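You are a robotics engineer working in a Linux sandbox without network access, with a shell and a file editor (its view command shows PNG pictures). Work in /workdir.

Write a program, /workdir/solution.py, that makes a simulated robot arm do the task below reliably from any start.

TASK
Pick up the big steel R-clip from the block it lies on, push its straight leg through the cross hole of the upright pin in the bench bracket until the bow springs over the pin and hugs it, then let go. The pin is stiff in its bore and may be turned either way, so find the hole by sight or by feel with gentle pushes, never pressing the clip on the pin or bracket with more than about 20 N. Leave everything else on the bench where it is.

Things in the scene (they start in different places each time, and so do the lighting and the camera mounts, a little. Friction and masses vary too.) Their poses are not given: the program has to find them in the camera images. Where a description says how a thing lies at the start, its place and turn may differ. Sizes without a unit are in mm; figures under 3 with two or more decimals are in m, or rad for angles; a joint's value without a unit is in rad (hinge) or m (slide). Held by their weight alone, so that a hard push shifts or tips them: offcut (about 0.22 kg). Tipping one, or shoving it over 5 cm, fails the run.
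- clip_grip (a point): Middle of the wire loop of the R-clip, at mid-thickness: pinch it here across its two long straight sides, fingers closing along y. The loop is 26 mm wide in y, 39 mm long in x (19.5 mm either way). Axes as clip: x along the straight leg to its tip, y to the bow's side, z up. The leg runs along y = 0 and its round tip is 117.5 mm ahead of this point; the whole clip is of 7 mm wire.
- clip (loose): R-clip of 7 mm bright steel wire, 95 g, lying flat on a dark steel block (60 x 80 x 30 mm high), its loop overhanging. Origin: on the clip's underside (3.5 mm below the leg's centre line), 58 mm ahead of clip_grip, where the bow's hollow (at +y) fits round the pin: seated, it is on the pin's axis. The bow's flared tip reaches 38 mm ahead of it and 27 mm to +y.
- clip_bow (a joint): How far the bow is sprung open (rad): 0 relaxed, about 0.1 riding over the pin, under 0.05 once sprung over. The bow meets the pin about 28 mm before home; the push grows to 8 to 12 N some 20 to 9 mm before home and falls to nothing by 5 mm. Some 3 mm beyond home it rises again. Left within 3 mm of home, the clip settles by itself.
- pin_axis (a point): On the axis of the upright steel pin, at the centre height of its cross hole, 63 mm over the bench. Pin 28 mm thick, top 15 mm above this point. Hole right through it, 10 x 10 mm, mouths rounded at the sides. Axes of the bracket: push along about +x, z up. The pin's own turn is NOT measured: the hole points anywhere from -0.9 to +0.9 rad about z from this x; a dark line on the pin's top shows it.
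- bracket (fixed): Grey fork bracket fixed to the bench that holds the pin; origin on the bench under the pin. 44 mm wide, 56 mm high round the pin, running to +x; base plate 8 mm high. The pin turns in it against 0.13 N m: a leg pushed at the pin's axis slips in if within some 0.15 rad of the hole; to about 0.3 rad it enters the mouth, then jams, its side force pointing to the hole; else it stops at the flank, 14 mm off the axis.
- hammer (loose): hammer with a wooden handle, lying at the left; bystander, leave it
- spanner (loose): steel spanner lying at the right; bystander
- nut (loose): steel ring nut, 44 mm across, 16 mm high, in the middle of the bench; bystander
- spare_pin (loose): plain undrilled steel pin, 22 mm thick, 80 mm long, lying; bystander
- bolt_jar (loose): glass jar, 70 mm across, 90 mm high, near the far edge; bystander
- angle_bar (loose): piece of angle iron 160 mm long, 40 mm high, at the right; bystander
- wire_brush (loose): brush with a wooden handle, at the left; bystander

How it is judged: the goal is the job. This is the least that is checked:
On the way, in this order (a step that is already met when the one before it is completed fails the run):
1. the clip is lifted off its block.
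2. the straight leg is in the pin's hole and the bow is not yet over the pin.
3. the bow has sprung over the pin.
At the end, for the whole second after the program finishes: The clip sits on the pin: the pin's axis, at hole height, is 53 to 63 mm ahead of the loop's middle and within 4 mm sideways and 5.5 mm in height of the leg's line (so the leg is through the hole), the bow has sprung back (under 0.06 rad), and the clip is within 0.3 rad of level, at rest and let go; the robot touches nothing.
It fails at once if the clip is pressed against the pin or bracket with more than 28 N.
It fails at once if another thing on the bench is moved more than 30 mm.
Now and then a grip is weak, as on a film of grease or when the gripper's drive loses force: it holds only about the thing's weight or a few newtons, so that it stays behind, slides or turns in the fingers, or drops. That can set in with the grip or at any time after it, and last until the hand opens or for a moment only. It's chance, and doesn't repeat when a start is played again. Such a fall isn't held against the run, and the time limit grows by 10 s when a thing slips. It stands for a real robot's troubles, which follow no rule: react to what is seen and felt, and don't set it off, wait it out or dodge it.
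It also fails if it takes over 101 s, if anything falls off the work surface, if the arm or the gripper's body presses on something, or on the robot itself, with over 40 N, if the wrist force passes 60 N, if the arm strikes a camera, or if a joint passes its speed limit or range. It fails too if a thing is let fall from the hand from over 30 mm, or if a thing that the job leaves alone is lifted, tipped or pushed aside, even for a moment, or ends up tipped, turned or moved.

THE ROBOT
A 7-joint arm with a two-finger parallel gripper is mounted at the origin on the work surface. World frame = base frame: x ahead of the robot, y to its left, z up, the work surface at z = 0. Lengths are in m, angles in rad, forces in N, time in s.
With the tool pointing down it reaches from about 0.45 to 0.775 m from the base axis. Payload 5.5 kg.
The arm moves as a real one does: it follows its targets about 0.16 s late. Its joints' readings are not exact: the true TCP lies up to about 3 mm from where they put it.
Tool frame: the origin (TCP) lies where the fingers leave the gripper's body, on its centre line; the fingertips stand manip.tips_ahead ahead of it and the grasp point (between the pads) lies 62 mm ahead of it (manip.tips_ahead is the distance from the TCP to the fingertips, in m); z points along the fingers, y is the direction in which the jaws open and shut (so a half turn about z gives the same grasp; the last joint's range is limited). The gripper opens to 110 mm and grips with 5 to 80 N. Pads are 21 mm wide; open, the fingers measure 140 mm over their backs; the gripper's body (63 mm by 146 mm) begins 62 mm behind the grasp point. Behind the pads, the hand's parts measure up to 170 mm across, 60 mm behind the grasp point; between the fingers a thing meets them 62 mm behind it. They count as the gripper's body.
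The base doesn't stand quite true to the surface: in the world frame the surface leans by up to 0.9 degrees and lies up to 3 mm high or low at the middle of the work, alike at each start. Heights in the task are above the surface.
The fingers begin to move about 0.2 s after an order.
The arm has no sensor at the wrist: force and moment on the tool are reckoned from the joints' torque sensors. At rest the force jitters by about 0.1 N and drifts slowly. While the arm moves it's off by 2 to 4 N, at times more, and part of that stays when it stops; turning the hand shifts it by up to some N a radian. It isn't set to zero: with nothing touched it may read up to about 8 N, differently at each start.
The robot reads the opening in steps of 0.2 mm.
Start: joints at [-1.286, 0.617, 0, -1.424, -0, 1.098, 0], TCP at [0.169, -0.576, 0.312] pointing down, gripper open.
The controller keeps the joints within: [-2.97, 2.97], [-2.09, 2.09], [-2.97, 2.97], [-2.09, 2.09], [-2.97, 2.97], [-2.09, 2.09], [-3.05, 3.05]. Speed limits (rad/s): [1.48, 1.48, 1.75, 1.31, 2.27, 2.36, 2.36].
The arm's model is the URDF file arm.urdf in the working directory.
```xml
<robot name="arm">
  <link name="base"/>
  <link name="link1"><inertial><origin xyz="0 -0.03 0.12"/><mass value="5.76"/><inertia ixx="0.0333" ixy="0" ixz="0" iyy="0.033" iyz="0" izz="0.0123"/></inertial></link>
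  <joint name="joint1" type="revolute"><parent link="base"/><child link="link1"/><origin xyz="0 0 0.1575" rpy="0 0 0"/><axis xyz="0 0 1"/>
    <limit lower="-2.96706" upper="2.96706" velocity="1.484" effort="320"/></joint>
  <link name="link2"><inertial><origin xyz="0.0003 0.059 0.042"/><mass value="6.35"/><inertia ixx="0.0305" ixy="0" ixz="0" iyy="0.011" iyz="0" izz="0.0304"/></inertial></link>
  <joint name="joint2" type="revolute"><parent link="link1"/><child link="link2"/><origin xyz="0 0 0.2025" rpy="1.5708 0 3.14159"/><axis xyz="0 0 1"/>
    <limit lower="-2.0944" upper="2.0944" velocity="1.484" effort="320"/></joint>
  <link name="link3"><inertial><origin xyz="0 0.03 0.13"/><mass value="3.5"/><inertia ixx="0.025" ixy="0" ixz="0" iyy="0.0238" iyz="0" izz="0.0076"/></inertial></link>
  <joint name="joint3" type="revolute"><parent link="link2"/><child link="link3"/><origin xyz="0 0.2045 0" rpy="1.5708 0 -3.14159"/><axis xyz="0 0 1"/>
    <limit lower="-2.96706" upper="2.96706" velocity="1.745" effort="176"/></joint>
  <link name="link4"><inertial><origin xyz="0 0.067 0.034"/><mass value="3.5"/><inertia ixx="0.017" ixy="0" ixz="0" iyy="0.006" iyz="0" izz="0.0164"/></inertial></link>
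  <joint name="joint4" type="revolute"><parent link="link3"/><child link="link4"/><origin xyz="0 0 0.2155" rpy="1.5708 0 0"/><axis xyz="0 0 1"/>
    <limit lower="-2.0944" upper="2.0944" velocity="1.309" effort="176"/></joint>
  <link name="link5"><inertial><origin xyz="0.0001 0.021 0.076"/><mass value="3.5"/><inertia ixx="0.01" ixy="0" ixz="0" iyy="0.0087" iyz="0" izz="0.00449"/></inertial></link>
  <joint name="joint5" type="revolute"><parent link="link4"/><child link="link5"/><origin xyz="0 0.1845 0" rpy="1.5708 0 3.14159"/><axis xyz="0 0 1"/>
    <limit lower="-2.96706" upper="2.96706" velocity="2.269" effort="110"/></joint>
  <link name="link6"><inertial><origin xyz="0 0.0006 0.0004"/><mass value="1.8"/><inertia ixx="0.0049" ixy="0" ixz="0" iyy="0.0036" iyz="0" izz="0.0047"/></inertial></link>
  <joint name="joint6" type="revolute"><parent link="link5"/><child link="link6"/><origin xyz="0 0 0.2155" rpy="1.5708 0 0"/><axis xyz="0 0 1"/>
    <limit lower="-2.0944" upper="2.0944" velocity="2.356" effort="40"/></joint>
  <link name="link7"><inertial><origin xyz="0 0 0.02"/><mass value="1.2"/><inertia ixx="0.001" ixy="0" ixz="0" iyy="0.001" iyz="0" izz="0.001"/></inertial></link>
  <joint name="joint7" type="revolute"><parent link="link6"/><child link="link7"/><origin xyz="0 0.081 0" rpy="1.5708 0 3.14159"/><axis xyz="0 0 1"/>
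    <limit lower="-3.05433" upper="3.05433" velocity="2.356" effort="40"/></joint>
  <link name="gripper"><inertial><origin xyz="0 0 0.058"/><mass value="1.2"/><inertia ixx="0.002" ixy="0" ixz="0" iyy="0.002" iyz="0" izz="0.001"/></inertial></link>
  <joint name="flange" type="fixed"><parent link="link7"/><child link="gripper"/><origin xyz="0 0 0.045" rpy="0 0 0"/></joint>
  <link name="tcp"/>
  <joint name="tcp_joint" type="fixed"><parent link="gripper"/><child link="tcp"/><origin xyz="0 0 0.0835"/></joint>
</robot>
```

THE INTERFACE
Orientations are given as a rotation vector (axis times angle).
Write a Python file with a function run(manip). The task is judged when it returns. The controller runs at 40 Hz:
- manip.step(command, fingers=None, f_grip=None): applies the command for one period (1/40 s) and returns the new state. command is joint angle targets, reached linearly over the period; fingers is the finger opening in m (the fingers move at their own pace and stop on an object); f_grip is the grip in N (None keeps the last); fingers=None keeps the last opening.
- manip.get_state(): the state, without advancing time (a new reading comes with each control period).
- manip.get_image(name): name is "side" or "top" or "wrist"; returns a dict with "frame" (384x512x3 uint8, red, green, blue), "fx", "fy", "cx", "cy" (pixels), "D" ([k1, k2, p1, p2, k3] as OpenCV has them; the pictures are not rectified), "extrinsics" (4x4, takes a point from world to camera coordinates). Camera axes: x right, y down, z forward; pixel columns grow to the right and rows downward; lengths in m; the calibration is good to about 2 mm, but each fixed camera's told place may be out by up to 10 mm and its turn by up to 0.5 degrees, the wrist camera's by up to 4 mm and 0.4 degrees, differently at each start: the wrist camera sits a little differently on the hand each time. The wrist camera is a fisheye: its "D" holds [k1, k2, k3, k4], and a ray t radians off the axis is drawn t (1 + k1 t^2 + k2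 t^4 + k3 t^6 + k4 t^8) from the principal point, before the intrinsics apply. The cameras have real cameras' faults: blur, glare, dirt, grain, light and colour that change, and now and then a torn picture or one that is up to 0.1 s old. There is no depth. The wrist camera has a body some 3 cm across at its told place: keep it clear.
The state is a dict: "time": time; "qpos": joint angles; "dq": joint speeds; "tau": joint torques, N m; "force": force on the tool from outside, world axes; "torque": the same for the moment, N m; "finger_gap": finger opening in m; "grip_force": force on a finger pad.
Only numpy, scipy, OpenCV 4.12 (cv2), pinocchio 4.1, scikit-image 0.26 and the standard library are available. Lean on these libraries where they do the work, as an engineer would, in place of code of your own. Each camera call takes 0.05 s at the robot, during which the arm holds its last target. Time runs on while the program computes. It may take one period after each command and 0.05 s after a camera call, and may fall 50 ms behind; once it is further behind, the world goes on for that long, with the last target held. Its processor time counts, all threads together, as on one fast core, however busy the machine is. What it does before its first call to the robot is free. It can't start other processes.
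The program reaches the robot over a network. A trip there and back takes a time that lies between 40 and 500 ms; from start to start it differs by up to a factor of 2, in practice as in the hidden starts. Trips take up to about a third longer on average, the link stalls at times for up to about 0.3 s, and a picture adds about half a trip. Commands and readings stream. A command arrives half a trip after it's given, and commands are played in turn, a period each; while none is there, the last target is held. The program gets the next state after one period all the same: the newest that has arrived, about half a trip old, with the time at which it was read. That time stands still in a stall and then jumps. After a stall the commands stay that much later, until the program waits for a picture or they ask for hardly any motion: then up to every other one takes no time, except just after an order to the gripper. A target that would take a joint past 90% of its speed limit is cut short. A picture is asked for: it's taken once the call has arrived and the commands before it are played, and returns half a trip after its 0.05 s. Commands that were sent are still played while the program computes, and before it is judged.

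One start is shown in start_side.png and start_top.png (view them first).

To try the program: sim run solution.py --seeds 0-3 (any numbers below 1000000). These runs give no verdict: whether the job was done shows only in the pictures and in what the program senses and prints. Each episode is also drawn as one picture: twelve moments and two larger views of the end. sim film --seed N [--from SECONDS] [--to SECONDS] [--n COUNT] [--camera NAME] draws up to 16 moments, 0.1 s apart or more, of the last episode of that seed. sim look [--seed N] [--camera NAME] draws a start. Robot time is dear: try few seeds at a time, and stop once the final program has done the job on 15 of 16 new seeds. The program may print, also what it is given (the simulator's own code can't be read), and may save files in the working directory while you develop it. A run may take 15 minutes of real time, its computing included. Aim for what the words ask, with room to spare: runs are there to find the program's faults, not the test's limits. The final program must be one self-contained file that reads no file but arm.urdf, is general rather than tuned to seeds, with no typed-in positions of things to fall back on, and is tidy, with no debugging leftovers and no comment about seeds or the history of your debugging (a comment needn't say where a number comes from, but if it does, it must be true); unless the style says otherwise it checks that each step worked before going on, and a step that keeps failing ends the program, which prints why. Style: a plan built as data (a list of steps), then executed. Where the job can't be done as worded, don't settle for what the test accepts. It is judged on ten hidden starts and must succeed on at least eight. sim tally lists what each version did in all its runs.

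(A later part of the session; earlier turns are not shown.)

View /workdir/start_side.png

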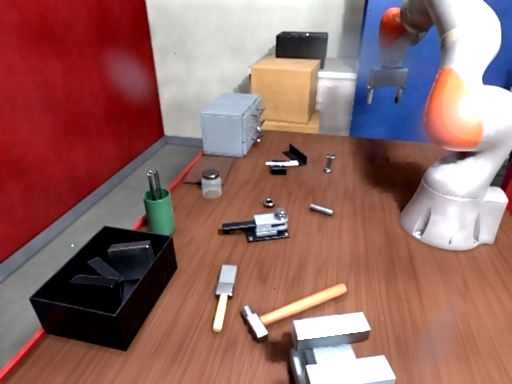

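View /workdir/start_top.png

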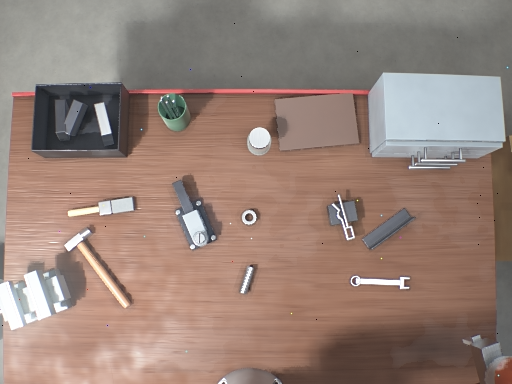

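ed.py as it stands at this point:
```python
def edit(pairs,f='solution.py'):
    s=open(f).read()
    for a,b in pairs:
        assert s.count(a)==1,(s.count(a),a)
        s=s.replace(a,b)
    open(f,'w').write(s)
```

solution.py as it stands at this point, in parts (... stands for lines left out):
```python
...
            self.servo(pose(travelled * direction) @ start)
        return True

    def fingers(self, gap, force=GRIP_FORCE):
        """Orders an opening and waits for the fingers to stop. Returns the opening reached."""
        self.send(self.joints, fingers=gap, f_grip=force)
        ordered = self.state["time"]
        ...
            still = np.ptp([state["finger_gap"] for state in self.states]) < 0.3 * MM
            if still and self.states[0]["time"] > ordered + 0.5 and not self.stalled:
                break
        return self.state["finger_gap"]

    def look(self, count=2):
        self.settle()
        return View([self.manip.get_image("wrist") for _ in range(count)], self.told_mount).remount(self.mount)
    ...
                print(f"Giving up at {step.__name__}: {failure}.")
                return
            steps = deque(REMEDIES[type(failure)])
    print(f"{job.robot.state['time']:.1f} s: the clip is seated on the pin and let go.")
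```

```bash
cd /workdir; python - <<'E'
from ed import edit
edit([
('''    def fingers(self, gap, force=GRIP_FORCE):
        """Orders an opening and waits for the fingers to stop. Returns the opening reached."""''','''    def fingers(self, gap, force=None):
        """Orders an opening and waits for the fingers to stop."""'''),
('''                break
        return self.state["finger_gap"]
''','''                break
'''),
('''    print(f"{job.robot.state['time']:.1f} s: the clip is seated on the pin and let go.")''','''    way_up = ", upside down after its fall," if job.flip is UPSIDE_DOWN else ""
    print(f"{job.robot.state['time']:.1f} s: the clip is seated on the pin{way_up} and let go.")'''),
])
E
python -m pyflakes solution.py 2>&1 | head; awk 'length>115' solution.py; cat solution.py | head -c 29000
```

```bash
cd /workdir; tail -c +29001 solution.py
```

```text
"""Picks an R-clip off its block and pushes it through the cross hole of an upright pin.

The top camera finds the clip and the bracket roughly. Wrist pictures of the bracket from three
sides then give the pin, the direction of its hole and the wrist camera's true place on the hand.
The clip is pushed along the hole under a force limit, and its place in the fingers is checked by
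sight on the way. PLAN lists the steps; REMEDIES lists what replaces them after each kind of failure.
"""

from collections import Counter, deque

import cv2
import numpy as np
import pinocchio
from scipy import ndimage
from scipy.optimize import least_squares

MM = 1e-3
UP = np.array([0.0, 0.0, 1.0])
STEEL_GREY = np.array([0.0, 0.6, 0.4])  # without red, steel stands out from the wood

# The clip, in the frame of its grip point.
WIRE_RADIUS = 3.5 * MM
LOOP_WIDTH = 26 * MM
LEG_LENGTH = 114 * MM  # to the centre of the round tip
SEAT_AHEAD = 58 * MM
ON_BLOCK = 30 * MM + WIRE_RADIUS  # height over the bench
SAG = 0.1  # how far the play in the hole lets the loop hang down
UPSIDE_DOWN = np.diag([1.0, -1.0, -1.0, 1.0])
LOOP = MM * np.array([(16, 9.5), (-16, 9.5), (-16, -9.5), (16, -9.5), (16, 9.5)])
LEG = MM * np.array([(16, 0), (114, 0)])
BOW = MM * np.array([(16, 9.5), (43.5, 11), (50.5, 16.7), (58, 18.2), (66, 16), (71.5, 11.2), (95, 24.4)])
PINCHES = MM * np.array([(0, 0, 0), (33, 5, 0), (58, 9, 0)])  # in order of preference

# The bracket, in the frame on the bench under the pin.
PIN_RADIUS = 14 * MM
PIN_TOP = 78 * MM
HOLE_HEIGHT = 63 * MM
PIN_FACE_RADIUS = 13.1 * MM
LINE_HALF_WIDTH = 1.3 * MM
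FORK_TOP = 54 * MM
FORK_HALF_WIDTH = 22 * MM
FORK_LENGTH = 80.3 * MM
BOLT_RADIUS = 7 * MM
BOLT_TOP = 12 * MM
BOLTS = MM * np.array([(-10, -33), (-10, 33), (100, -33), (100, 33)])

# Handling.
PERIOD = 1 / 40
GRIP_FORCE = 60.0
HINGE_GRIP_FORCE = 8.0  # holds the clip but lets it turn between the pads
GRIP_DEPTH = 64 * MM  # from the TCP to the wire
OPEN_GAP = 50 * MM
NARROW_GAP = 38 * MM
EMPTY_GAP = 4 * MM
CROWDED = 0.01  # share of the fingers' footprint that may be other than bare bench
CLUTTER_HEIGHT = 35 * MM  # from a wire on the bench to the top of the low things around it
CARRY_HEIGHT = 0.205  # a clip hanging from the fingers still clears the pin
ENTRY_FORCE_LIMIT = 6.0
PUSH_FORCE_LIMIT = 17.0
REACH_CENTRE, REACH_HALF_SIZE = np.array([0.6, 0.0, 0.0]), (0.28, 0.52)  # the area that is searched
MAX_FAILURES = 3  # of any one step

# Stations of the grip point along the hole, measured from the pin's axis.
STAND_OFF = -144 * MM
TIP_OVER_PIN = -120 * MM
TIP_IN_HOLE = -125 * MM
BOW_NEAR_PIN = -91 * MM


# ---------------------------------------------------------------- geometry

def pose(position=(0, 0, 0), yaw=0.0, pitch=0.0, roll=0.0):
    frame = np.eye(4)
    frame[:3, :3] = pinocchio.rpy.rpyToMatrix(float(roll), float(pitch), float(yaw))
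    frame[:3, 3] = position
    return frame


def shift(x=0.0, y=0.0, z=0.0):
    return pose((x, y, z))


def nudge(change):
    return pose(change[:3], *change[3:])


def hand_at(frame, tilt):
    """The tool pose that pinches a frame's origin from above, with the camera over its +x side."""
    return frame @ pose(pitch=np.pi + tilt) @ shift(z=-GRIP_DEPTH)


def apply(frame, points):
    return np.asarray(points) @ frame[:3, :3].T + frame[:3, 3]


def apply_all(frames, curves):
    """Several curves in several frames, indexed by curve, frame and point."""
    frames = np.asarray(frames)
    return curves[:, None] @ frames[:, :3, :3].transpose(0, 2, 1) + frames[:, None, :3, 3]


def heading(frame):
    return np.arctan2(frame[1, 0], frame[0, 0])


def bearing(place):
    return np.arctan2(place[1], place[0])


def pitch_of(frame):
    """How far a frame's x axis is turned down about its y axis."""
    return np.arctan2(-frame[2, 0], frame[2, 2])


def wrap(angle):
    return (angle + np.pi) % (2 * np.pi) - np.pi


def along_line(start, end, height, spacing):
    """Points on a level line, and its left-hand normal at each of them."""
    start, span = np.asarray(start), np.subtract(end, start)
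    length = np.linalg.norm(span)
    count = max(1, round(length / spacing))
    points = start + np.outer((np.arange(count) + 0.5) / count, span)
    return np.c_[points, np.full(count, height)], np.tile([-span[1], span[0], 0], (count, 1)) / length


def along_circle(centre, radius, height, count):
    """Points on a level circle, and its inward normal at each of them."""
    angles = (np.arange(count) + 0.5) * 2 * np.pi / count
    outward = np.c_[np.cos(angles), np.sin(angles), np.zeros(count)]
    return np.r_[centre, height] + radius * outward, -outward


def join(pieces):
    return tuple(np.vstack(part) for part in zip(*pieces))


# ---------------------------------------------------------------- vision

class View:
    """The median of some pictures from one place, with the camera model.

    `hand` is the tool pose of a wrist view; `mount` then places the camera on the hand.
    """

    def __init__(self, shots, mount=None):
        self.lens = shots[-1]
        self.colour = np.median([shot["frame"] for shot in shots], axis=0).astype(np.float32)
        self.grey = (self.colour @ STEEL_GREY).astype(np.float32)
        self.to_camera = np.array(self.lens["extrinsics"])
        self.hand = None if mount is None else np.linalg.inv(mount @ self.to_camera)

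    def remount(self, mount):
        self.to_camera = np.linalg.inv(self.hand @ mount)
        return self

    def project(self, points):
        x, y, z = np.moveaxis(apply(self.to_camera, points), -1, 0)
        lens, k = self.lens, self.lens["D"]
        radius = np.hypot(x, y) + 1e-12
        if self.hand is None:
            scale = np.polyval([k[4], k[1], k[0], 1], (radius / z) ** 2) / z
        else:
            angle = np.arctan2(radius, z)
            scale = angle * np.polyval([k[3], k[2], k[1], k[0], 1], angle ** 2) / radius
        return np.stack([lens["fx"] * scale * x + lens["cx"], lens["fy"] * scale * y + lens["cy"]], -1)

    def sample(self, pixels):
        """Grey values at the pixels; NaN outside the picture."""
        return ndimage.map_coordinates(self.grey, [pixels[..., 1], pixels[..., 0]], order=1, cval=np.nan)

    def shade(self, points):
        """Redness (high on wood, low on steel) and brightness at a grid of points."""
        pixels = self.project(points).astype(np.float32)
        red, _, blue = cv2.split(cv2.remap(cv2.blur(self.colour, (3, 3)), pixels, None, cv2.INTER_LINEAR))
        return (red - blue) / (red + blue + 10), red + blue

    def ground_plan(self, centre, half_size, cell):
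        """The picture laid on the level plane through `centre`, and each cell's place in the world."""
        x, y = np.meshgrid(*(np.arange(-half, half, cell) for half in half_size))
        places = np.stack([x, y, np.zeros_like(x)], -1) + centre
        pixels = self.project(places).astype(np.float32)
        return cv2.remap(self.grey, pixels, None, cv2.INTER_LINEAR, borderMode=cv2.BORDER_REPLICATE), places


class Stencil:
    """Draws flat shapes, given in a thing's own frame, as templates for a ground plan."""

    def __init__(self, frame, reach, cell):
        self.frame, self.fine_cell = frame, cell / 3
        self.size = 2 * int(reach / cell) + 1

    def draw(self, outlines, width=None):
        """Strokes the outlines with a round pen, or fills them if no width is given."""
        canvas = np.zeros((3 * self.size,) * 2, np.float32)
        for outline in outlines:
            flat = apply(self.frame, np.c_[outline, np.zeros(len(outline))])[:, :2]
            path = np.round(flat / self.fine_cell + len(canvas) // 2).astype(np.int32)
            if width is None:
                cv2.fillPoly(canvas, [path], 1.0)
            else:
                cv2.polylines(canvas, [path], False, 1.0, round(width / self.fine_cell))
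        return cv2.resize(canvas, (self.size,) * 2, interpolation=cv2.INTER_AREA)


def contrast(image, inside, outside):
    """At each place, the image's mean under one template less its mean under the other."""
    return cv2.filter2D(image, -1, inside / inside.sum() - outside / outside.sum())


def best_match(places, frames, score_map):
    """The best of all `frames` moved to all `places`, with its score."""
    best, best_score = None, -np.inf
    for frame in frames:
        _, score, _, (column, row) = cv2.minMaxLoc(score_map(frame))
        if score > best_score:
            best, best_score = pose(places[row, column]) @ frame, score
    return best, best_score


def bright_details(plan, width, cell):
    """0 to 1: how clearly each cell is part of something bright and narrower than `width`."""
    light = cv2.GaussianBlur(np.log(plan + 20), (0, 0), 0.6)
    disc = cv2.getStructuringElement(cv2.MORPH_ELLIPSE, (int(width / cell) | 1,) * 2)
    return np.tanh(cv2.morphologyEx(light, cv2.MORPH_TOPHAT, disc) / 0.25)


def search_clip(view, centre, half_size, cell, yaws, flips=(np.eye(4),)):
    """Finds a level clip at the height of `centre`. Returns its pose and a score up to 1."""
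    plan, places = view.ground_plan(centre, half_size, cell)
    wires = bright_details(plan, 14 * MM, cell)

    def score_map(frame):
        stencil = Stencil(frame, 80 * MM, cell)
        core, wire, halo = (stencil.draw((LOOP, LEG, BOW), width * MM) for width in (3, 8, 16))
        return contrast(wires, core, halo - wire)

    frames = [pose(yaw=yaw) @ flip @ shift(-49 * MM) for yaw in yaws for flip in flips]
    return best_match(places, frames, score_map)


def search_bracket(view, centre, half_size, cell, yaws):
    """Finds the bracket on a bench at the height of `centre`. Returns its pose and a score up to 1."""
    low, places = view.ground_plan(centre + BOLT_TOP * UP, half_size, cell)
    high, _ = view.ground_plan(centre + FORK_TOP * UP, half_size, cell)
    spots, slabs = bright_details(low, 24 * MM, cell), bright_details(high, 64 * MM, cell)
    bolts, fork = [(bolt, bolt) for bolt in BOLTS], [[(0, 0), (FORK_LENGTH - FORK_HALF_WIDTH, 0)]]

    def score_map(frame):
        draw = Stencil(frame, 90 * MM, cell).draw
        heads = contrast(spots, draw(bolts, 10 * MM), draw(bolts, 28 * MM) - draw(bolts, 18 * MM))
        body = contrast(slabs, draw(fork, 40 * MM), draw(fork, 62 * MM) - draw(fork, 48 * MM))
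        return np.sqrt(np.maximum(heads, 0) * np.maximum(body, 0))

    return best_match(places, [pose(yaw=yaw) @ shift(-45 * MM, 0, -BOLT_TOP) for yaw in yaws], score_map)


def search_line(view, bracket):
    """Finds the dark line on the pin's top. Returns the bracket centred on it, and the pin's turn."""
    cell = 0.5 * MM
    plan, places = view.ground_plan(apply(bracket, PIN_TOP * UP), (20 * MM, 20 * MM), cell)
    light, middle = np.log(plan + 20), np.s_[30:-30, 30:-30]
    line = [[(-10 * MM, 0), (10 * MM, 0)]]

    def score_map(frame):
        draw = Stencil(frame, PIN_RADIUS, cell).draw
        sides = [contrast(light, draw(np.add(line, (0, side)), 2 * MM), draw(line, 2 * MM))
                 for side in (-4 * MM, 4 * MM)]
        return np.minimum(*sides)[middle]

    frames = [pose(yaw=heading(bracket) + turn) for turn in np.arange(-1.2, 1.2, 0.04)]
    found, _ = best_match(places[middle], frames, score_map)
    across = found[:3, 1] * (found[:3, 1] @ (found[:3, 3] - apply(bracket, PIN_TOP * UP)))
    return pose(across) @ bracket, wrap(heading(found) - heading(bracket))


def trace(view, points, normals, reach, width, order):
    """Looks across a curve for a rising edge (order 1) or a bright ridge (order 2).

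    Returns the pixels found, the direction searched in the picture, and a weight from 0 to 1.
    """
    spacing = 0.1 * MM
    margin = int(3 * width / spacing)
    count = int(reach / spacing) + margin
    offsets = np.arange(-count, count + 1) * spacing
    pixels = view.project(points)
    step = (view.project(points + MM * normals) - pixels) / MM
    light = np.log(view.sample(pixels[:, None] + offsets[:, None] * step[:, None]) + 20)
    light = np.nan_to_num(light - light.mean(1, keepdims=True))
    response = ndimage.gaussian_filter1d(light, width / spacing, order=order)[:, margin:-margin]
    response *= -(-width / spacing) ** order
    peak = response.argmax(1)
    weight = np.tanh(response.max(1).clip(0) / 0.04) * (peak > 0) * (peak < response.shape[1] - 1)
    return pixels + offsets[margin + peak, None] * step, step / np.linalg.norm(step, axis=1)[:, None], weight


def fit_curves(views, model, spread, reaches, width, order):
    """Fits `model(change) -> points, normals, mount` to the views.

    `spread` is how far each entry of the change is expected to lie from zero; 0 holds it fixed.
    Returns the change and, for each view and point, whether the picture bears the fit out.
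    """
    spread = np.asarray(spread, float)
    expand = np.diag(spread)[:, spread > 0]
    unknowns = np.zeros(expand.shape[1])

    def misses(unknowns):
        points, _, mount = model(expand @ unknowns)
        return ((np.array([view.remount(mount).project(points) for view in views]) - found) * across).sum(-1)

    def residuals(unknowns):
        error = (misses(unknowns) * weight).ravel() / 0.4
        return np.r_[0.5 * np.sign(error) * np.sqrt(np.log1p(error ** 2)), unknowns]

    for reach in reaches:
        points, normals, mount = model(expand @ unknowns)
        traces = [trace(view.remount(mount), points, normals, reach, width, order) for view in views]
        found, across, weight = map(np.array, zip(*traces))
        unknowns = least_squares(residuals, unknowns, ftol=1e-4, max_nfev=20).x
    return expand @ unknowns, (np.abs(misses(unknowns)) < 1.5) & (weight > 0.3)


LINE_EDGES = join([along_line((-side * 10 * MM, side * LINE_HALF_WIDTH),
                              (side * 10 * MM, side * LINE_HALF_WIDTH), PIN_TOP, MM) for side in (1, -1)])
BRACKET_EDGES = join(
    [along_circle((0, 0), PIN_FACE_RADIUS, PIN_TOP, 30),
     along_line((22 * MM, -FORK_HALF_WIDTH), (FORK_LENGTH, -FORK_HALF_WIDTH), FORK_TOP, 3 * MM),
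     along_line((FORK_LENGTH, -FORK_HALF_WIDTH), (FORK_LENGTH, FORK_HALF_WIDTH), FORK_TOP, 3 * MM),
     along_line((FORK_LENGTH, FORK_HALF_WIDTH), (22 * MM, FORK_HALF_WIDTH), FORK_TOP, 3 * MM)]
    + [along_circle(bolt, BOLT_RADIUS, BOLT_TOP, 16) for bolt in BOLTS])
CLIP_WIRE = join([along_line(start, end, 0, 2 * MM)
                  for wire in (LOOP, LEG, BOW) for start, end in zip(wire, wire[1:])])
FREE_WIRE = tuple(part[CLIP_WIRE[0][:, 0] > 22 * MM] for part in CLIP_WIRE)  # clear of the fingers
REAR_WIRE = tuple(part[CLIP_WIRE[0][:, 0] < 34 * MM] for part in CLIP_WIRE)  # clear of the bracket


def fit_bracket(views, bracket, turn, mount, spread, reaches):
    """Refines the bracket's pose (6 spreads), the pin's turn (1) and the camera's mount (6).

    Also returns the share of edges seen, on the line or on the bracket, whichever is smaller.
    """
    def changed(change):
        return bracket @ nudge(change[:6]), turn + change[6], mount @ nudge(change[7:])

    def model(change):
        frame, angle, camera = changed(change)
        points, normals = join([[apply(pose(yaw=angle), part) for part in LINE_EDGES], BRACKET_EDGES])
        return apply(frame, points), normals @ frame[:3, :3].T, camera

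    change, seen = fit_curves(views, model, spread, reaches, 0.5 * MM, 1)
    return *changed(change), min(part.mean() for part in np.split(seen, [len(LINE_EDGES[0])], axis=1))


def reconcile(views, sightings, mount):
    """Shifts the camera's mount so that the views agree on a point. Returns the point and the mount."""
    rows = [np.c_[np.eye(3), -view.hand[:3, :3]] for view in views] + [0.1 * np.eye(6)[3:]]
    solution = np.linalg.lstsq(np.vstack(rows), np.r_[np.ravel(sightings), 0, 0, 0], rcond=None)[0]
    return solution[:3], pose(solution[3:]) @ mount


def fit_clip(views, clip, mount, spread, wire=CLIP_WIRE):
    """Refines the clip's pose. Also returns the share of its wire that is seen there."""
    def model(change):
        frame = clip @ nudge(change)
        return apply(frame, wire[0]), wire[1] @ frame[:3, :3].T, mount

    change, seen = fit_curves(views, model, spread, MM * np.array([4, 3, 2.5]), 2.5 * MM, 2)
    return clip @ nudge(change), seen.mean()


def wire_score(view, clips, wire):
    """For each candidate pose of the clip, how clearly this part of its wire shows there (-1 to 1)."""
    points, normals = wire
    probes = np.stack([points, points + 5 * MM * normals, points - 5 * MM * normals])
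    middle, left, right = np.log(view.sample(view.project(apply_all(clips, probes))) + 20)
    return np.nan_to_num(np.tanh((middle - np.maximum(left, right)) / 0.4)).mean(1)


def search_hold(views, held, pinch, flip):
    """The clip's pose in the tool frame after it has swung about its pinched point and slid from `held`.

    A hanging clip mirrors the bench and may be darker than what lies behind it, so this looks
    for the wire's two outlines in any colour.
    """
    moves = np.array([(pitch, slide * MM, sink * MM) for pitch in np.arange(-0.3, 1.8, 0.05)
                      for slide in range(-12, 24, 3) for sink in (0, 5, 10)])
    holds = np.array([shift(z=sink) @ held @ pose(pinch, 0, pitch) @ pose((slide, 0, 0) - pinch)
                      for pitch, slide, sink in moves])
    beyond_tip = along_line((LEG_LENGTH + 7 * MM, 0), (LEG_LENGTH + 27 * MM, 0), 0, 0.5 * MM)
    points, normals = join([FREE_WIRE, beyond_tip])
    votes = np.where(points[:, 0] > LEG_LENGTH, -1, 1) / (len(FREE_WIRE[0]) * len(views))
    probes = points + MM * np.array([-5, -2, 2, 5])[:, None, None] * normals
    scores = -np.abs(moves) @ (0.02, 2.0, 4.0)  # small moves are the likelier
    for view in views:
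        pixels = view.project(apply_all(view.hand @ holds @ flip, probes)).astype(np.float32)
        colours = np.log([cv2.remap(view.colour, part, None, cv2.INTER_LINEAR) + 20 for part in pixels])
        scores += np.tanh(np.linalg.norm(colours[::2] - colours[1::2], axis=-1) / 0.2).prod(0) @ votes
    return holds[scores.argmax()]


def crowding(views, frame):
    """The share of the bench under the open fingers, around a frame, that does not look like bare wood."""
    def grid(xs, ys):
        return apply(frame, np.stack(np.meshgrid(xs, ys, [0.0]), -1)[:, :, 0])

    side = NARROW_GAP / 2 + np.arange(0, 28, 2) * MM
    under = grid(np.arange(-18, 19, 2) * MM, np.r_[-side, side])
    around = grid(*[np.arange(-0.12, 0.12, 0.01)] * 2)
    odd = []
    for view in views:
        (redness, light), (wood_redness, wood_light) = view.shade(under), np.median(view.shade(around), (1, 2))
        odd.append((redness < wood_redness - 0.08) | (light > 1.5 * wood_light))
    return np.mean(odd)


def search_slide(view, clip, slides):
    """Which of the slides along its leg puts the clip's loop where the picture shows it."""
    clips = [clip @ shift(slide) for slide in slides]

    def shows(start, end):
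        return wire_score(view, clips, along_line(MM * np.array(start), MM * np.array(end), 0, MM))

    ends = shows((16, -10), (16, -4)) + shows((-16, -7), (-16, 7)).clip(0)
    leg = shows((21, 0), (35, 0)).clip(0) - shows((-10, 0), (10, 0)).clip(0)
    return slides[np.argmax(ndimage.gaussian_filter1d(ends + leg, 2))]


# ---------------------------------------------------------------- failures

class StepFailed(Exception):
    """A step did not reach its aim. The subclasses say what state that leaves things in."""


class NotFound(StepFailed):
    """The hand is empty, and a thing is not where it was thought to be."""


class NotGripped(StepFailed):
    """The hand is open and the clip is still on its block."""


class Slipped(StepFailed):
    """The clip is off the pin and has moved in the fingers."""


class Dropped(StepFailed):
    """The clip is neither in the fingers nor in its place on the block."""


class Blocked(StepFailed):
    """The leg did not enter the hole and has been drawn back."""


class NotSeated(StepFailed):
    """The leg is in the hole but the clip is not home."""


# ---------------------------------------------------------------- the robot

class Robot:
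    """Kinematics, smooth moves and the wrist camera. Poses are those of the tool."""

    JOINTS = [0, 1, 3, 4, 5, 6]  # the third joint stays put, which keeps the elbow up

    def __init__(self, manip):
        self.manip = manip
        self.model = pinocchio.buildModelFromUrdf("arm.urdf")
        self.data = self.model.createData()
        self.tcp = self.model.getFrameId("tcp")
        self.states = deque([manip.get_state()] * 8, maxlen=8)
        self.joints = np.array(self.state["qpos"])
        self.last_holding = self.joints  # where the fingers last had something between them
        self.told_mount = np.linalg.inv(manip.get_image("wrist")["extrinsics"] @ self.target)
        self.mount = self.told_mount

    @property
    def state(self):
        return self.states[-1]

    @property
    def target(self):
        return self.forward(self.joints)

    @property
    def actual(self):
        return self.forward(self.state["qpos"])

    @property
    def stalled(self):
        return self.states[-1]["time"] == self.states[-3]["time"]

    def force(self, count=2):
        return np.mean([state["force"] for state in list(self.states)[-count:]], axis=0)

    def forward(self, joints):
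        pinocchio.framesForwardKinematics(self.model, self.data, np.asarray(joints))
        return self.data.oMf[self.tcp].homogeneous.copy()

    def inverse(self, tool, start=None, margin=0.01):
        """Joint angles for a pose, at least `margin` inside their range, or None."""
        if start is None:
            outward = bearing(tool[:3, 3])
            start = [outward, 0.8, 0, -1.5, 0, 0.85, wrap(outward - heading(tool) + np.pi)]
        joints = np.array(start, float)
        for _ in range(30):
            now = self.forward(joints)
            error = np.r_[tool[:3, 3] - now[:3, 3], pinocchio.log3(tool[:3, :3] @ now[:3, :3].T)]
            if np.abs(error).max() < 1e-6:
                return joints if np.all(np.abs(joints) < self.model.upperPositionLimit - margin) else None
            jacobian = pinocchio.computeFrameJacobian(
                self.model, self.data, joints, self.tcp, pinocchio.LOCAL_WORLD_ALIGNED)[:, self.JOINTS]
            change = np.linalg.solve(jacobian.T @ jacobian + 1e-6 * np.eye(6), jacobian.T @ error)
            joints[self.JOINTS] += change / max(1.0, np.abs(change).max() / 0.4)
        return None

    def solve(self, tool, start=None):
        joints = self.inverse(tool, start)
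        if joints is None:
            raise StepFailed(f"the hand cannot reach {tool[:3, 3].round(3)}")
        return joints

    def send(self, joints, **gripper):
        self.joints = joints
        self.states.append(self.manip.step(joints, **gripper))
        if self.state["grip_force"] > 0.5 and self.state["finger_gap"] > EMPTY_GAP:
            self.last_holding = self.state["qpos"]

    def servo(self, tool):
        self.send(self.solve(tool, self.joints))

    def wait(self, seconds):
        for _ in range(round(seconds / PERIOD)):
            self.send(self.joints)

    def settle(self):
        for _ in range(round(1.0 / PERIOD)):
            self.send(self.joints)
            if np.abs(self.state["qpos"] - self.joints).max() < 4e-4:
                break
        self.wait(0.05)

    @staticmethod
    def ease(seconds):
        phase = np.linspace(0, 1, round(max(seconds, 0.35) / PERIOD) + 1)[1:]
        return phase ** 3 * (10 - 15 * phase + 6 * phase ** 2)

    def swing(self, tool, pace=0.7):
        """Moves in joint space, peaking at `pace` of the joints' speed limits."""
        start, span = self.joints, self.solve(tool) - self.joints
        for share in self.ease(max(0.7, 1.875 * np.max(np.abs(span) / self.model.velocityLimit) / pace)):
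            self.send(start + share * span)

    def glide(self, tool, speed=0.1):
        """Moves along a straight line at a mean `speed`."""
        start = self.target
        span, turn = tool[:3, 3] - start[:3, 3], pinocchio.log3(start[:3, :3].T @ tool[:3, :3])
        for share in self.ease(0.2 + max(np.linalg.norm(span) / speed, np.linalg.norm(turn) / 0.5)):
            between = pose(start[:3, 3] + share * span)
            between[:3, :3] = start[:3, :3] @ pinocchio.exp3(share * turn)
            self.servo(between)

    def rise(self, height):
        """Moves straight up until the pads are at least at this height."""
        climb = height - apply(self.target, GRIP_DEPTH * UP)[2]
        if climb > 0:
            self.glide(shift(z=climb) @ self.target, 0.15)

    def tare(self):
        self.settle()
        self.wait(0.1)
        return self.force(5)

    def push(self, span, speed, zero, limit, record=None):
        """Moves by `span` unless the force, less `zero`, passes the limit. Says whether it arrived.

        Force across the motion counts half. It stands still while no fresh readings come in.
        """
        start, length = self.target, np.linalg.norm(span)
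        direction, travelled = span / max(length, 1e-9), 0.0
        while travelled < length:
            force = self.force() - zero
            against = -force @ direction
            reached = (self.actual - start)[:3, 3] @ direction
            if record is not None:
                record.append((reached, against))
            if np.hypot(against, 0.5 * np.linalg.norm(force + against * direction)) > limit:
                self.servo(pose((reached - 1.2 * MM) * direction) @ start)
                return False
            if not self.stalled:
                travelled = min(length, travelled + speed * PERIOD)
            self.servo(pose(travelled * direction) @ start)
        return True

    def fingers(self, gap, force=None):
        """Orders an opening and waits for the fingers to stop."""
        self.send(self.joints, fingers=gap, f_grip=force)
        ordered = self.state["time"]
        while self.state["time"] < ordered + 2.5:
            self.send(self.joints)
            still = np.ptp([state["finger_gap"] for state in self.states]) < 0.3 * MM
            if still and self.states[0]["time"] > ordered + 0.5 and not self.stalled:
                break

    def look(self, count=2):
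        self.settle()
        return View([self.manip.get_image("wrist") for _ in range(count)], self.told_mount).remount(self.mount)

    def choose_tilt(self, frames, wanted=0.0):
        """The tilt nearest the wanted one with which the hand reaches all the frames."""
        for tilt in sorted(np.arange(-12, 13) * 0.05, key=lambda tilt: abs(tilt - wanted)):
            if all(self.inverse(hand_at(frame, tilt), margin=0.04) is not None for frame in frames):
                return tilt
        raise StepFailed(f"no tilt of the hand reaches {frames[0][:3, 3].round(3)}")

    def look_from(self, frame, count=2):
        self.swing(hand_at(frame, self.choose_tilt([frame])))
        return self.look(count)


# ---------------------------------------------------------------- the job

class Job:
    """What is known about the scene, and the steps that act on it."""

    def __init__(self, robot):
        self.robot = robot
        self.bracket = None  # pose on the bench under the pin
        self.turn = 0.0  # of the hole from the bracket's x
        self.clip = None  # pose of the grip point where the clip last lay, z up
        self.flip = np.eye(4)  # from that frame to the clip's own: a half turn if it lies upside down
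        self.rest = None  # the clip's pose on the block when first measured
        self.tilt = 0.0  # of the hand, about the line on which the jaws close
        self.held = None  # the clip's pose in the tool frame
        self.pinch = None  # the point of the clip that is between the pads
        self.pinches = []  # (crowding, point) of the places to pinch a fallen clip, best first
        self.zero = None  # force reading before the clip touches the pin

    # Helpers.

    @property
    def hole(self):
        return self.bracket @ pose(HOLE_HEIGHT * UP, self.turn)

    @property
    def gripping(self):
        return abs(self.robot.state["finger_gap"] - LOOP_WIDTH) < 4 * MM

    @property
    def station(self):
        """Where along the hole the held clip is ordered to be."""
        return (np.linalg.inv(self.hole) @ self.robot.target @ self.held)[0, 3]

    def tool_for(self, clip):
        return clip @ np.linalg.inv(self.held)

    def lying(self, frame, height):
        """The frame laid level with the bench, at a height over it."""
        local = np.linalg.inv(self.bracket) @ frame
        return self.bracket @ pose((*local[:2, 3], height), heading(local))

    def fit_clip(self, views, clip, spread, wire=CLIP_WIRE):
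        found, seen = fit_clip(views, clip @ self.flip, self.robot.mount, spread, wire)
        return found @ self.flip, seen

    def close_on(self, clip, pinch=PINCHES[0], force=GRIP_FORCE):
        self.robot.fingers(0.0, fo
```

```text
rce)
        self.held, self.pinch = np.linalg.inv(self.robot.target) @ clip, pinch

    def check_not_empty(self):
        squeeze = max(state["grip_force"] for state in self.robot.states)
        if self.robot.state["finger_gap"] < EMPTY_GAP or squeeze < 0.1:
            raise Dropped("the fingers are empty")

    def check_hold(self):
        """Fails unless the clip sits in the fingers as it was gripped. Returns the view and the offset seen."""
        for count in (1, 3):
            view = self.robot.look(count)
            self.check_not_empty()
            expected = view.hand @ self.held
            found, seen = self.fit_clip([view], expected, [5 * MM, MM, 0, 0.01, 0.08, 0], FREE_WIRE)
            moved = np.linalg.inv(expected) @ found
            if self.gripping and seen > 0.6 and abs(moved[0, 3]) < 3.5 * MM and -0.15 < pitch_of(moved) < 0.08:
                return view, moved
        raise Slipped("the clip has moved in the fingers")

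    def see_on_pin(self, expected):
        """The pose of the clip with its leg in the hole, found by its loop; None if it is not seen."""
        for count in (1, 3):
            view = self.robot.look(count)
            slide = search_slide(view, expected @ self.flip, np.arange(-24, 8, 0.5) * MM)
            spread = [2 * MM, 2 * MM, 2 * MM, 0.03, 0, 0]
            found, seen = self.fit_clip([view], expected @ shift(slide), spread, REAR_WIRE)
            if seen > 0.35 and (count > 1 or abs(slide) < 3 * MM):
                return found
        return None

    def advance(self, station, speed, limit):
        return self.robot.push((station - self.station) * self.hole[:3, 0], speed, self.zero, limit)

    def withdraw(self):
        self.robot.glide(self.tool_for(self.hole @ shift(STAND_OFF)), 0.04)

    def locate_both(self, view, least_score):
        self.bracket, bracket_score = search_bracket(
            view, REACH_CENTRE, REACH_HALF_SIZE, 3 * MM, np.arange(-1.4, 1.4, 0.08))
        self.clip, clip_score = search_clip(
            view, REACH_CENTRE + ON_BLOCK * UP, REACH_HALF_SIZE, 2.5 * MM, np.arange(-1.7, 1.7, 0.06))
        if min(bracket_score, clip_score) < least_score:
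            raise NotFound(f"poor matches for the bracket ({bracket_score:.2f}) or the clip ({clip_score:.2f})")

    # Steps of the plan.

    def survey(self):
        """Rough poses from the top camera; the close looks that follow confirm them."""
        self.robot.send(self.robot.joints, fingers=OPEN_GAP)
        self.locate_both(View([self.robot.manip.get_image("top") for _ in range(3)]), 0.4)

    def measure_pin(self):
        robot, views, tops = self.robot, [], []
        robot.mount = robot.told_mount

        def sight(yaw, back, height):
            view = robot.look_from(pose(self.bracket[:3, 3], yaw) @ shift(-back, 0, height))
            half_size, yaws = (0.1, np.arange(-2, 3)) if views else (0.14, np.arange(-8, 9))
            found, score = search_bracket(view, apply(self.bracket, (45 * MM, 0, 0)), (half_size,) * 2,
                                          1.5 * MM, heading(self.bracket) + 0.025 * yaws)
            if score < 0.2:
                raise NotFound("the wrist camera does not see the bracket")
            self.bracket, self.turn = search_line(view, found)
            views.append(view)
            tops.append(apply(self.bracket, PIN_TOP * UP))
            return self.turn

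        outward = bearing(self.bracket[:3, 3])
        turns = [sight(outward - 0.9, 0.05, 0.15), sight(outward + 0.9, 0.06, 0.125)]
        top, mount = reconcile(views, tops, robot.mount)
        spread = [0.02, 0.02, 0.01, 0.1, 0.005, 0.005, 0.2] + [2.5 * MM] * 3 + [0.004] * 3
        self.bracket, self.turn, mount, _ = fit_bracket(
            views, pose(top - tops[-1]) @ self.bracket, np.mean(turns), mount, spread, MM * np.array([5, 4, 3]))
        views.append(robot.look_from(pose(self.bracket[:3, 3], heading(self.hole)) @ shift(-0.13, 0, 0.12)))
        self.bracket, self.turn, mount, seen = fit_bracket(
            views, self.bracket, self.turn, mount, spread, MM * np.array([4, 3, 2, 1.5]))
        if seen < 0.6:
            raise NotFound(f"only {seen:.0%} of the edges of the bracket or of the pin's line are seen")
        robot.mount = mount

    def measure_clip(self):
        robot = self.robot
        robot.rise(0.11)
        clip = self.lying(self.clip, ON_BLOCK)
        views = [robot.look_from(clip @ shift(z=0.09))]
        clip, score = search_clip(views[0], apply(clip, (49 * MM, 0, 0)), (0.12, 0.12), 1.2 * MM,
                                  heading(clip) + np.arange(-0.25, 0.25, 0.025), [self.flip])
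        clip, seen = self.fit_clip(views, self.lying(clip, ON_BLOCK), [0.01, 0.01, 0, 0.1, 0, 0])
        if score < 0.3 or seen < 0.7:
            raise (NotFound if self.rest is None else Dropped)("the clip is not seen on its block")
        if self.rest is not None and np.linalg.norm((clip - self.rest)[:3, 3]) > 15 * MM:
            if crowding(views, clip) > CROWDED:
                raise Dropped("the loop no longer overhangs the block")
        stations = [shift(STAND_OFF), shift(STAND_OFF, 0, CARRY_HEIGHT - HOLE_HEIGHT), shift(-SEAT_AHEAD)]
        self.tilt = robot.choose_tilt([clip, clip @ shift(z=CARRY_HEIGHT - ON_BLOCK)]
                                     + [self.hole @ station for station in stations])
        robot.glide(hand_at(clip @ shift(z=22 * MM), self.tilt))
        views.append(robot.look())
        self.clip, _ = self.fit_clip(views, clip, [0.01, 0.01, 0.5 * MM, 0.1, 0, 0])
        if self.rest is None:
            self.rest = self.clip

    def grip(self):
        robot = self.robot
        robot.glide(hand_at(self.clip @ shift(z=18 * MM), self.tilt))
        if not robot.push(-18 * MM * self.clip[:3, 2], 0.015, robot.tare(), 8.0):
            raise Dropped("the fingers met something beside the loop")
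        self.close_on(self.clip)
        if not self.gripping:
            robot.fingers(OPEN_GAP)
            raise NotGripped("the fingers did not close on the loop")

    def lift(self):
        robot, start = self.robot, self.robot.target
        robot.glide(shift(z=18 * MM) @ start, 0.05)
        try:
            self.check_hold()
        except (Slipped, Dropped) as failure:
            if self.gripping:
                robot.push(-18 * MM * UP, 0.015, robot.tare(), 6.0)
            robot.fingers(OPEN_GAP)
            raise NotGripped("the clip did not come up level") from failure
        robot.rise(CARRY_HEIGHT)
        self.check_hold()

    def carry(self):
        self.robot.swing(self.tool_for(self.hole @ shift(STAND_OFF, 0, CARRY_HEIGHT - HOLE_HEIGHT)), 0.5)
        self.check_hold()
        self.robot.glide(self.tool_for(self.hole @ shift(STAND_OFF, 0, 0.06)))
        self.check_hold()

    def aim(self):
        robot = self.robot
        robot.glide(self.tool_for(self.hole @ shift(STAND_OFF)), 0.08)
        view, moved = self.check_hold()
        # Highlights bias where the wire is seen, so the picture counts only as much as the jaws' centring.
        self.held = self.held @ shift(y=apply(moved, (LEG_LENGTH, 0, 0))[1] / 2)
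        spread = [MM, MM, 0, 0.005, 0, 0, 0.1] + [0] * 6
        bracket, turn, _, seen = fit_bracket(
            [view], self.bracket, self.turn, robot.mount, spread, MM * np.array([2.5, 1.5]))
        if seen > 0.3:
            self.bracket, self.turn = bracket, turn
        robot.glide(self.tool_for(self.hole @ shift(STAND_OFF)))

    def thread(self):
        self.zero = self.robot.tare()
        entered = self.advance(TIP_IN_HOLE, 4 * MM, ENTRY_FORCE_LIMIT)
        try:
            if entered:
                self.check_hold()
            if not (entered and self.advance(BOW_NEAR_PIN, 12 * MM, ENTRY_FORCE_LIMIT + 3)):
                raise Blocked("the leg does not slide into the hole")
        except (Slipped, Blocked):
            self.withdraw()
            raise

    def press_home(self):
        """Pushes the bow over the pin, stopping on the way to see that the clip keeps up with the hand."""
        stops = [stop for stop in (-SEAT_AHEAD - 18 * MM, -SEAT_AHEAD - 7 * MM) if stop > self.station]
        for stop in [*stops, -SEAT_AHEAD]:
            if not self.advance(stop, 7 * MM, PUSH_FORCE_LIMIT):
                self.advance(BOW_NEAR_PIN, 12 * MM, PUSH_FORCE_LIMIT + 6)
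                raise NotSeated("the push grew too hard")
            expected = self.robot.target @ self.held
            clip = self.see_on_pin(expected)
            slide = 0.0 if clip is None else (np.linalg.inv(expected) @ clip)[0, 3]
            if slide < -3.5 * MM or not self.gripping:
                self.held = self.held @ shift(slide)
                raise NotSeated("the clip slid back in the fingers")

    def let_go(self):
        robot, start, station = self.robot, self.robot.target, self.station
        robot.fingers(OPEN_GAP)
        expected = self.hole @ pose(pitch=-SAG) @ shift(station)
        clip = self.see_on_pin(expected)
        if clip is None:
            robot.rise(0.1)
            clip = self.see_on_pin(expected)
        if clip is None:
            raise StepFailed("the clip was pushed home and let go, but is not seen on the pin")
        ahead = (np.linalg.inv(clip) @ self.hole)[0, 3]
        if abs(ahead - SEAT_AHEAD) > 4 * MM:
            robot.glide(start)
            self.held = self.held @ shift(-ahead - station)
            raise NotSeated(f"the clip rests {(ahead - SEAT_AHEAD) / MM:.0f} mm short of home")
        robot.rise(0.13)
        robot.settle()

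    # Steps that put a failure right.

    def survey_from_hand(self):
        self.robot.rise(0.15)
        self.locate_both(self.robot.look_from(pose(REACH_CENTRE) @ shift(-0.1, 0, 0.3), 3), 0.25)

    def gauge_tip(self):
        """Finds how far the leg's tip hangs from where it should by resting it on the pin's top."""
        robot, clearance, record = self.robot, 14 * MM, []
        self.check_hold()
        height = PIN_TOP - HOLE_HEIGHT + WIRE_RADIUS + clearance
        beside, above = (self.tool_for(self.hole @ shift(x, 0, height)) for x in (STAND_OFF, TIP_OVER_PIN))
        robot.glide(beside)
        robot.glide(above)
        robot.push(-(clearance + 12 * MM) * UP, 6 * MM, robot.tare(), 4.5, record)
        robot.glide(above)
        robot.glide(beside)
        depth, force = np.transpose(record[-110:])
        if force[-1] - force.min() < 3.0:
            raise Slipped("the leg gives way on the pin's top")
        onset = min(depth[:-3], key=lambda at: np.polyfit((depth - at).clip(0), force, 1, full=True)[1].sum())
        self.held = self.held @ pose(pitch=(clearance - onset) / LEG_LENGTH)
        if robot.inverse(self.tool_for(self.hole @ shift(STAND_OFF)), margin=0.02) is None:
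            raise Slipped("the clip has turned too far in the fingers to be levelled")

    def regrip_on_pin(self):
        """Lets the clip hang in the hole and takes it afresh."""
        robot = self.robot
        robot.fingers(OPEN_GAP)
        sagging = self.hole @ pose(pitch=-SAG)
        clip = sagging @ shift(self.station)
        tilt = self.tilt + SAG
        robot.glide(hand_at(clip, tilt), 0.05)
        clip = self.see_on_pin(clip)
        if clip is None:
            raise Dropped("the clip is not seen on the pin")
        local = np.linalg.inv(sagging) @ clip
        clip = sagging @ pose((*local[:2, 3], 0), heading(local))
        robot.glide(hand_at(clip, tilt), 0.05)
        self.zero = robot.tare()
        self.close_on(clip)
        if not self.gripping:
            raise NotSeated("the fingers did not close on the loop")
        robot.glide(self.tool_for(self.hole @ shift(self.station)), 0.015)

    def find_fallen(self):
        """Looks for the clip, either way up, around the way from the block to the pin."""
        robot = self.robot
        robot.fingers(OPEN_GAP)
        robot.rise(0.15)
        start, end = self.rest[:3, 3], apply(self.hole, (-0.1, 0, 0))
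        matches = []
        for place in (robot.forward(robot.last_holding)[:3, 3], (start + end) / 2, start, end):
            below = self.lying(pose(place, bearing(place)), 0)
            view = robot.look_from(below @ shift(z=CARRY_HEIGHT))
            matches += [search_clip(view, apply(below, (0.04, 0, height)), (0.26, 0.26), 2.5 * MM,
                                    np.arange(-np.pi, np.pi, 0.07), [np.eye(4), UPSIDE_DOWN])
                        for height in (WIRE_RADIUS, ON_BLOCK)]
            clip, score = max(matches, key=lambda match: match[1])
            if score > 0.55:
                break
        self.flip = np.eye(4) if clip[2, 2] > 0 else UPSIDE_DOWN
        clip = clip @ self.flip
        middle = apply(clip, (49 * MM, 0, 0))
        over = self.lying(pose(middle, bearing(middle)), 0.125)
        views = [robot.look_from(over @ shift(-0.065, side)) for side in (-0.04, 0.08)]
        guesses = [clip @ shift(49 * MM) @ pose((x, y, z), 0, pitch) @ shift(-49 * MM) @ self.flip
                   for x in np.arange(-4, 5) * 3 * MM for y in np.arange(-4, 5) * 3 * MM
                   for z in np.arange(-3, 4) * 5 * MM for pitch in np.arange(-3, 4) * 0.15]
        clip = guesses[np.argmax(sum(wire_score(view, guesses, CLIP_WIRE) for view in views))] @ self.flip
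        self.clip, seen = self.fit_clip(views, clip, [0.01, 0.01, 0.01, 0.1, 0.2, 0.2])
        if seen < 0.6:
            raise Dropped("the clip is not seen on the bench")
        ahead, *off_leg = apply(np.linalg.inv(self.clip), self.hole[:3, 3])
        if 0 < ahead < LEG_LENGTH + PIN_RADIUS and np.hypot(*off_leg) < 8 * MM:
            raise StepFailed("the clip hangs in the pin's hole and cannot be lifted")
        rated = [(crowding(views, self.clip @ pose(pinch)), pinch) for pinch in apply(self.flip, PINCHES)]
        self.pinches = sorted(rated, key=lambda pair: max(pair[0], CROWDED))

    def pick_up_fallen(self):
        """Feels its way down on either side of the clip and pinches it with the fingertips."""
        robot = self.robot
        robot.send(robot.joints, fingers=NARROW_GAP)
        for crowd, pinch in self.pinches:
            place = apply(self.clip, pinch)
            turn = np.clip(wrap(heading(self.clip) - bearing(place)), -2.95, 2.95)  # the last joint's range
            frame = pose(place, bearing(place) + turn, pitch_of(pose(yaw=-heading(self.clip)) @ self.clip))
            x, y, _ = apply(np.linalg.inv(self.bracket), place)
            near_bracket = -0.07 < x < 0.24 and abs(y) < 0.08
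            clear = 15 * MM + (5 * MM if crowd <= CROWDED else PIN_TOP if near_bracket else CLUTTER_HEIGHT)
            self.tilt = robot.choose_tilt([frame, shift(z=CARRY_HEIGHT) @ frame])
            robot.rise(0.11)
            robot.swing(hand_at(shift(z=0.11) @ frame, self.tilt))
            robot.glide(hand_at(shift(z=clear) @ frame, self.tilt))
            robot.push(-clear * UP, 4 * MM, robot.tare(), 5.0)
            if apply(robot.target, robot.manip.tips_ahead * UP)[2] < place[2] + 7 * MM:
                self.close_on(self.clip, pinch, GRIP_FORCE / 2)
                self.check_not_empty()
                return
        raise Dropped("the fingers find no room beside the fallen clip")

    def put_back(self):
        """Lays the clip on its block again, tip first if it hangs from the fingers."""
        robot = self.robot
        berth = self.rest @ shift(6 * MM)  # a little further onto the block than it was found
        foothold = self.rest @ shift(68 * MM)  # for the tip, on the block's top
        over = shift(z=CARRY_HEIGHT - ON_BLOCK)
        tilt = robot.choose_tilt([foothold @ shift(-0.13), foothold @ over, berth @ over], self.tilt)
        robot.rise(CARRY_HEIGHT)
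        views = [robot.look()]
        robot.swing(hand_at(berth @ over, tilt), 0.5)
        views.append(robot.look())
        self.check_not_empty()
        rough = views[-1].hand @ search_hold(views, self.held, self.pinch, self.flip)
        fine, seen = self.fit_clip(views[-1:], rough, [3 * MM, MM, 0, 0.01, 0.08, 0], FREE_WIRE)
        hold = np.linalg.inv(berth @ over) @ (fine if seen > 0.85 else rough)
        droop, tip = pitch_of(hold), apply(hold, (LEG_LENGTH, 0, 0))

        def on_arc(angle):
            """The tool pose at which the clip, with its tip on the foothold, droops by this angle."""
            return hand_at(foothold @ pose(-apply(pose(pitch=angle - droop), tip)), tilt)

        above_berth = hand_at(berth @ pose(8 * MM * UP + np.linalg.inv(hold)[:3, 3]), tilt)
        if droop > 0.12:
            robot.glide(shift(z=14 * MM) @ on_arc(droop))
            zero = robot.tare()
            if not robot.push(-18 * MM * UP, 8 * MM, zero, 3.5):
                robot.fingers(0.0, HINGE_GRIP_FORCE)
            for share in robot.ease(0.8 + 2 * droop):
                robot.servo(on_arc(droop + share * (0.06 - droop)))
                if (robot.force() - zero)[2] > 4.5 and robot.state["grip_force"] > 3 * HINGE_GRIP_FORCE:
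                    robot.fingers(0.0, HINGE_GRIP_FORCE)
            self.check_not_empty()
            robot.glide(above_berth, 0.05)
        else:
            robot.glide(above_berth)
            zero = robot.tare()
        robot.push(-9 * MM * UP, 4 * MM, zero, 6.0)
        robot.fingers(OPEN_GAP)
        self.clip = berth


# ---------------------------------------------------------------- the plan

SEAT = [Job.press_home, Job.let_go]
INSERT = [Job.aim, Job.thread, *SEAT]
FETCH_AND_INSERT = [Job.measure_clip, Job.grip, Job.lift, Job.carry, *INSERT]
PLAN = [Job.survey, Job.measure_pin, *FETCH_AND_INSERT]

REMEDIES = {
    NotFound: [Job.survey_from_hand, Job.measure_pin, *FETCH_AND_INSERT],
    NotGripped: FETCH_AND_INSERT,
    Slipped: [Job.put_back, *FETCH_AND_INSERT],
    Dropped: [Job.find_fallen, Job.pick_up_fallen, Job.put_back, *FETCH_AND_INSERT],
    Blocked: [Job.gauge_tip, *INSERT],
    NotSeated: [Job.regrip_on_pin, *SEAT],
}


def run(manip):
    cv2.setNumThreads(1)
    job = Job(Robot(manip))
    steps, failures = deque(PLAN), Counter()
    while steps:
        step = steps.popleft()
        try:
            step(job)
        except StepFailed as failure:
            failures[step] += 1
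            print(f"{job.robot.state['time']:.1f} s: {step.__name__} failed: {failure}")
            if type(failure) not in REMEDIES or failures[step] >= MAX_FAILURES:
                print(f"Giving up at {step.__name__}: {failure}.")
                return
            steps = deque(REMEDIES[type(failure)])
    way_up = ", upside down after its fall," if job.flip is UPSIDE_DOWN else ""
    print(f"{job.robot.state['time']:.1f} s: the clip is seated on the pin{way_up} and let go.")
```

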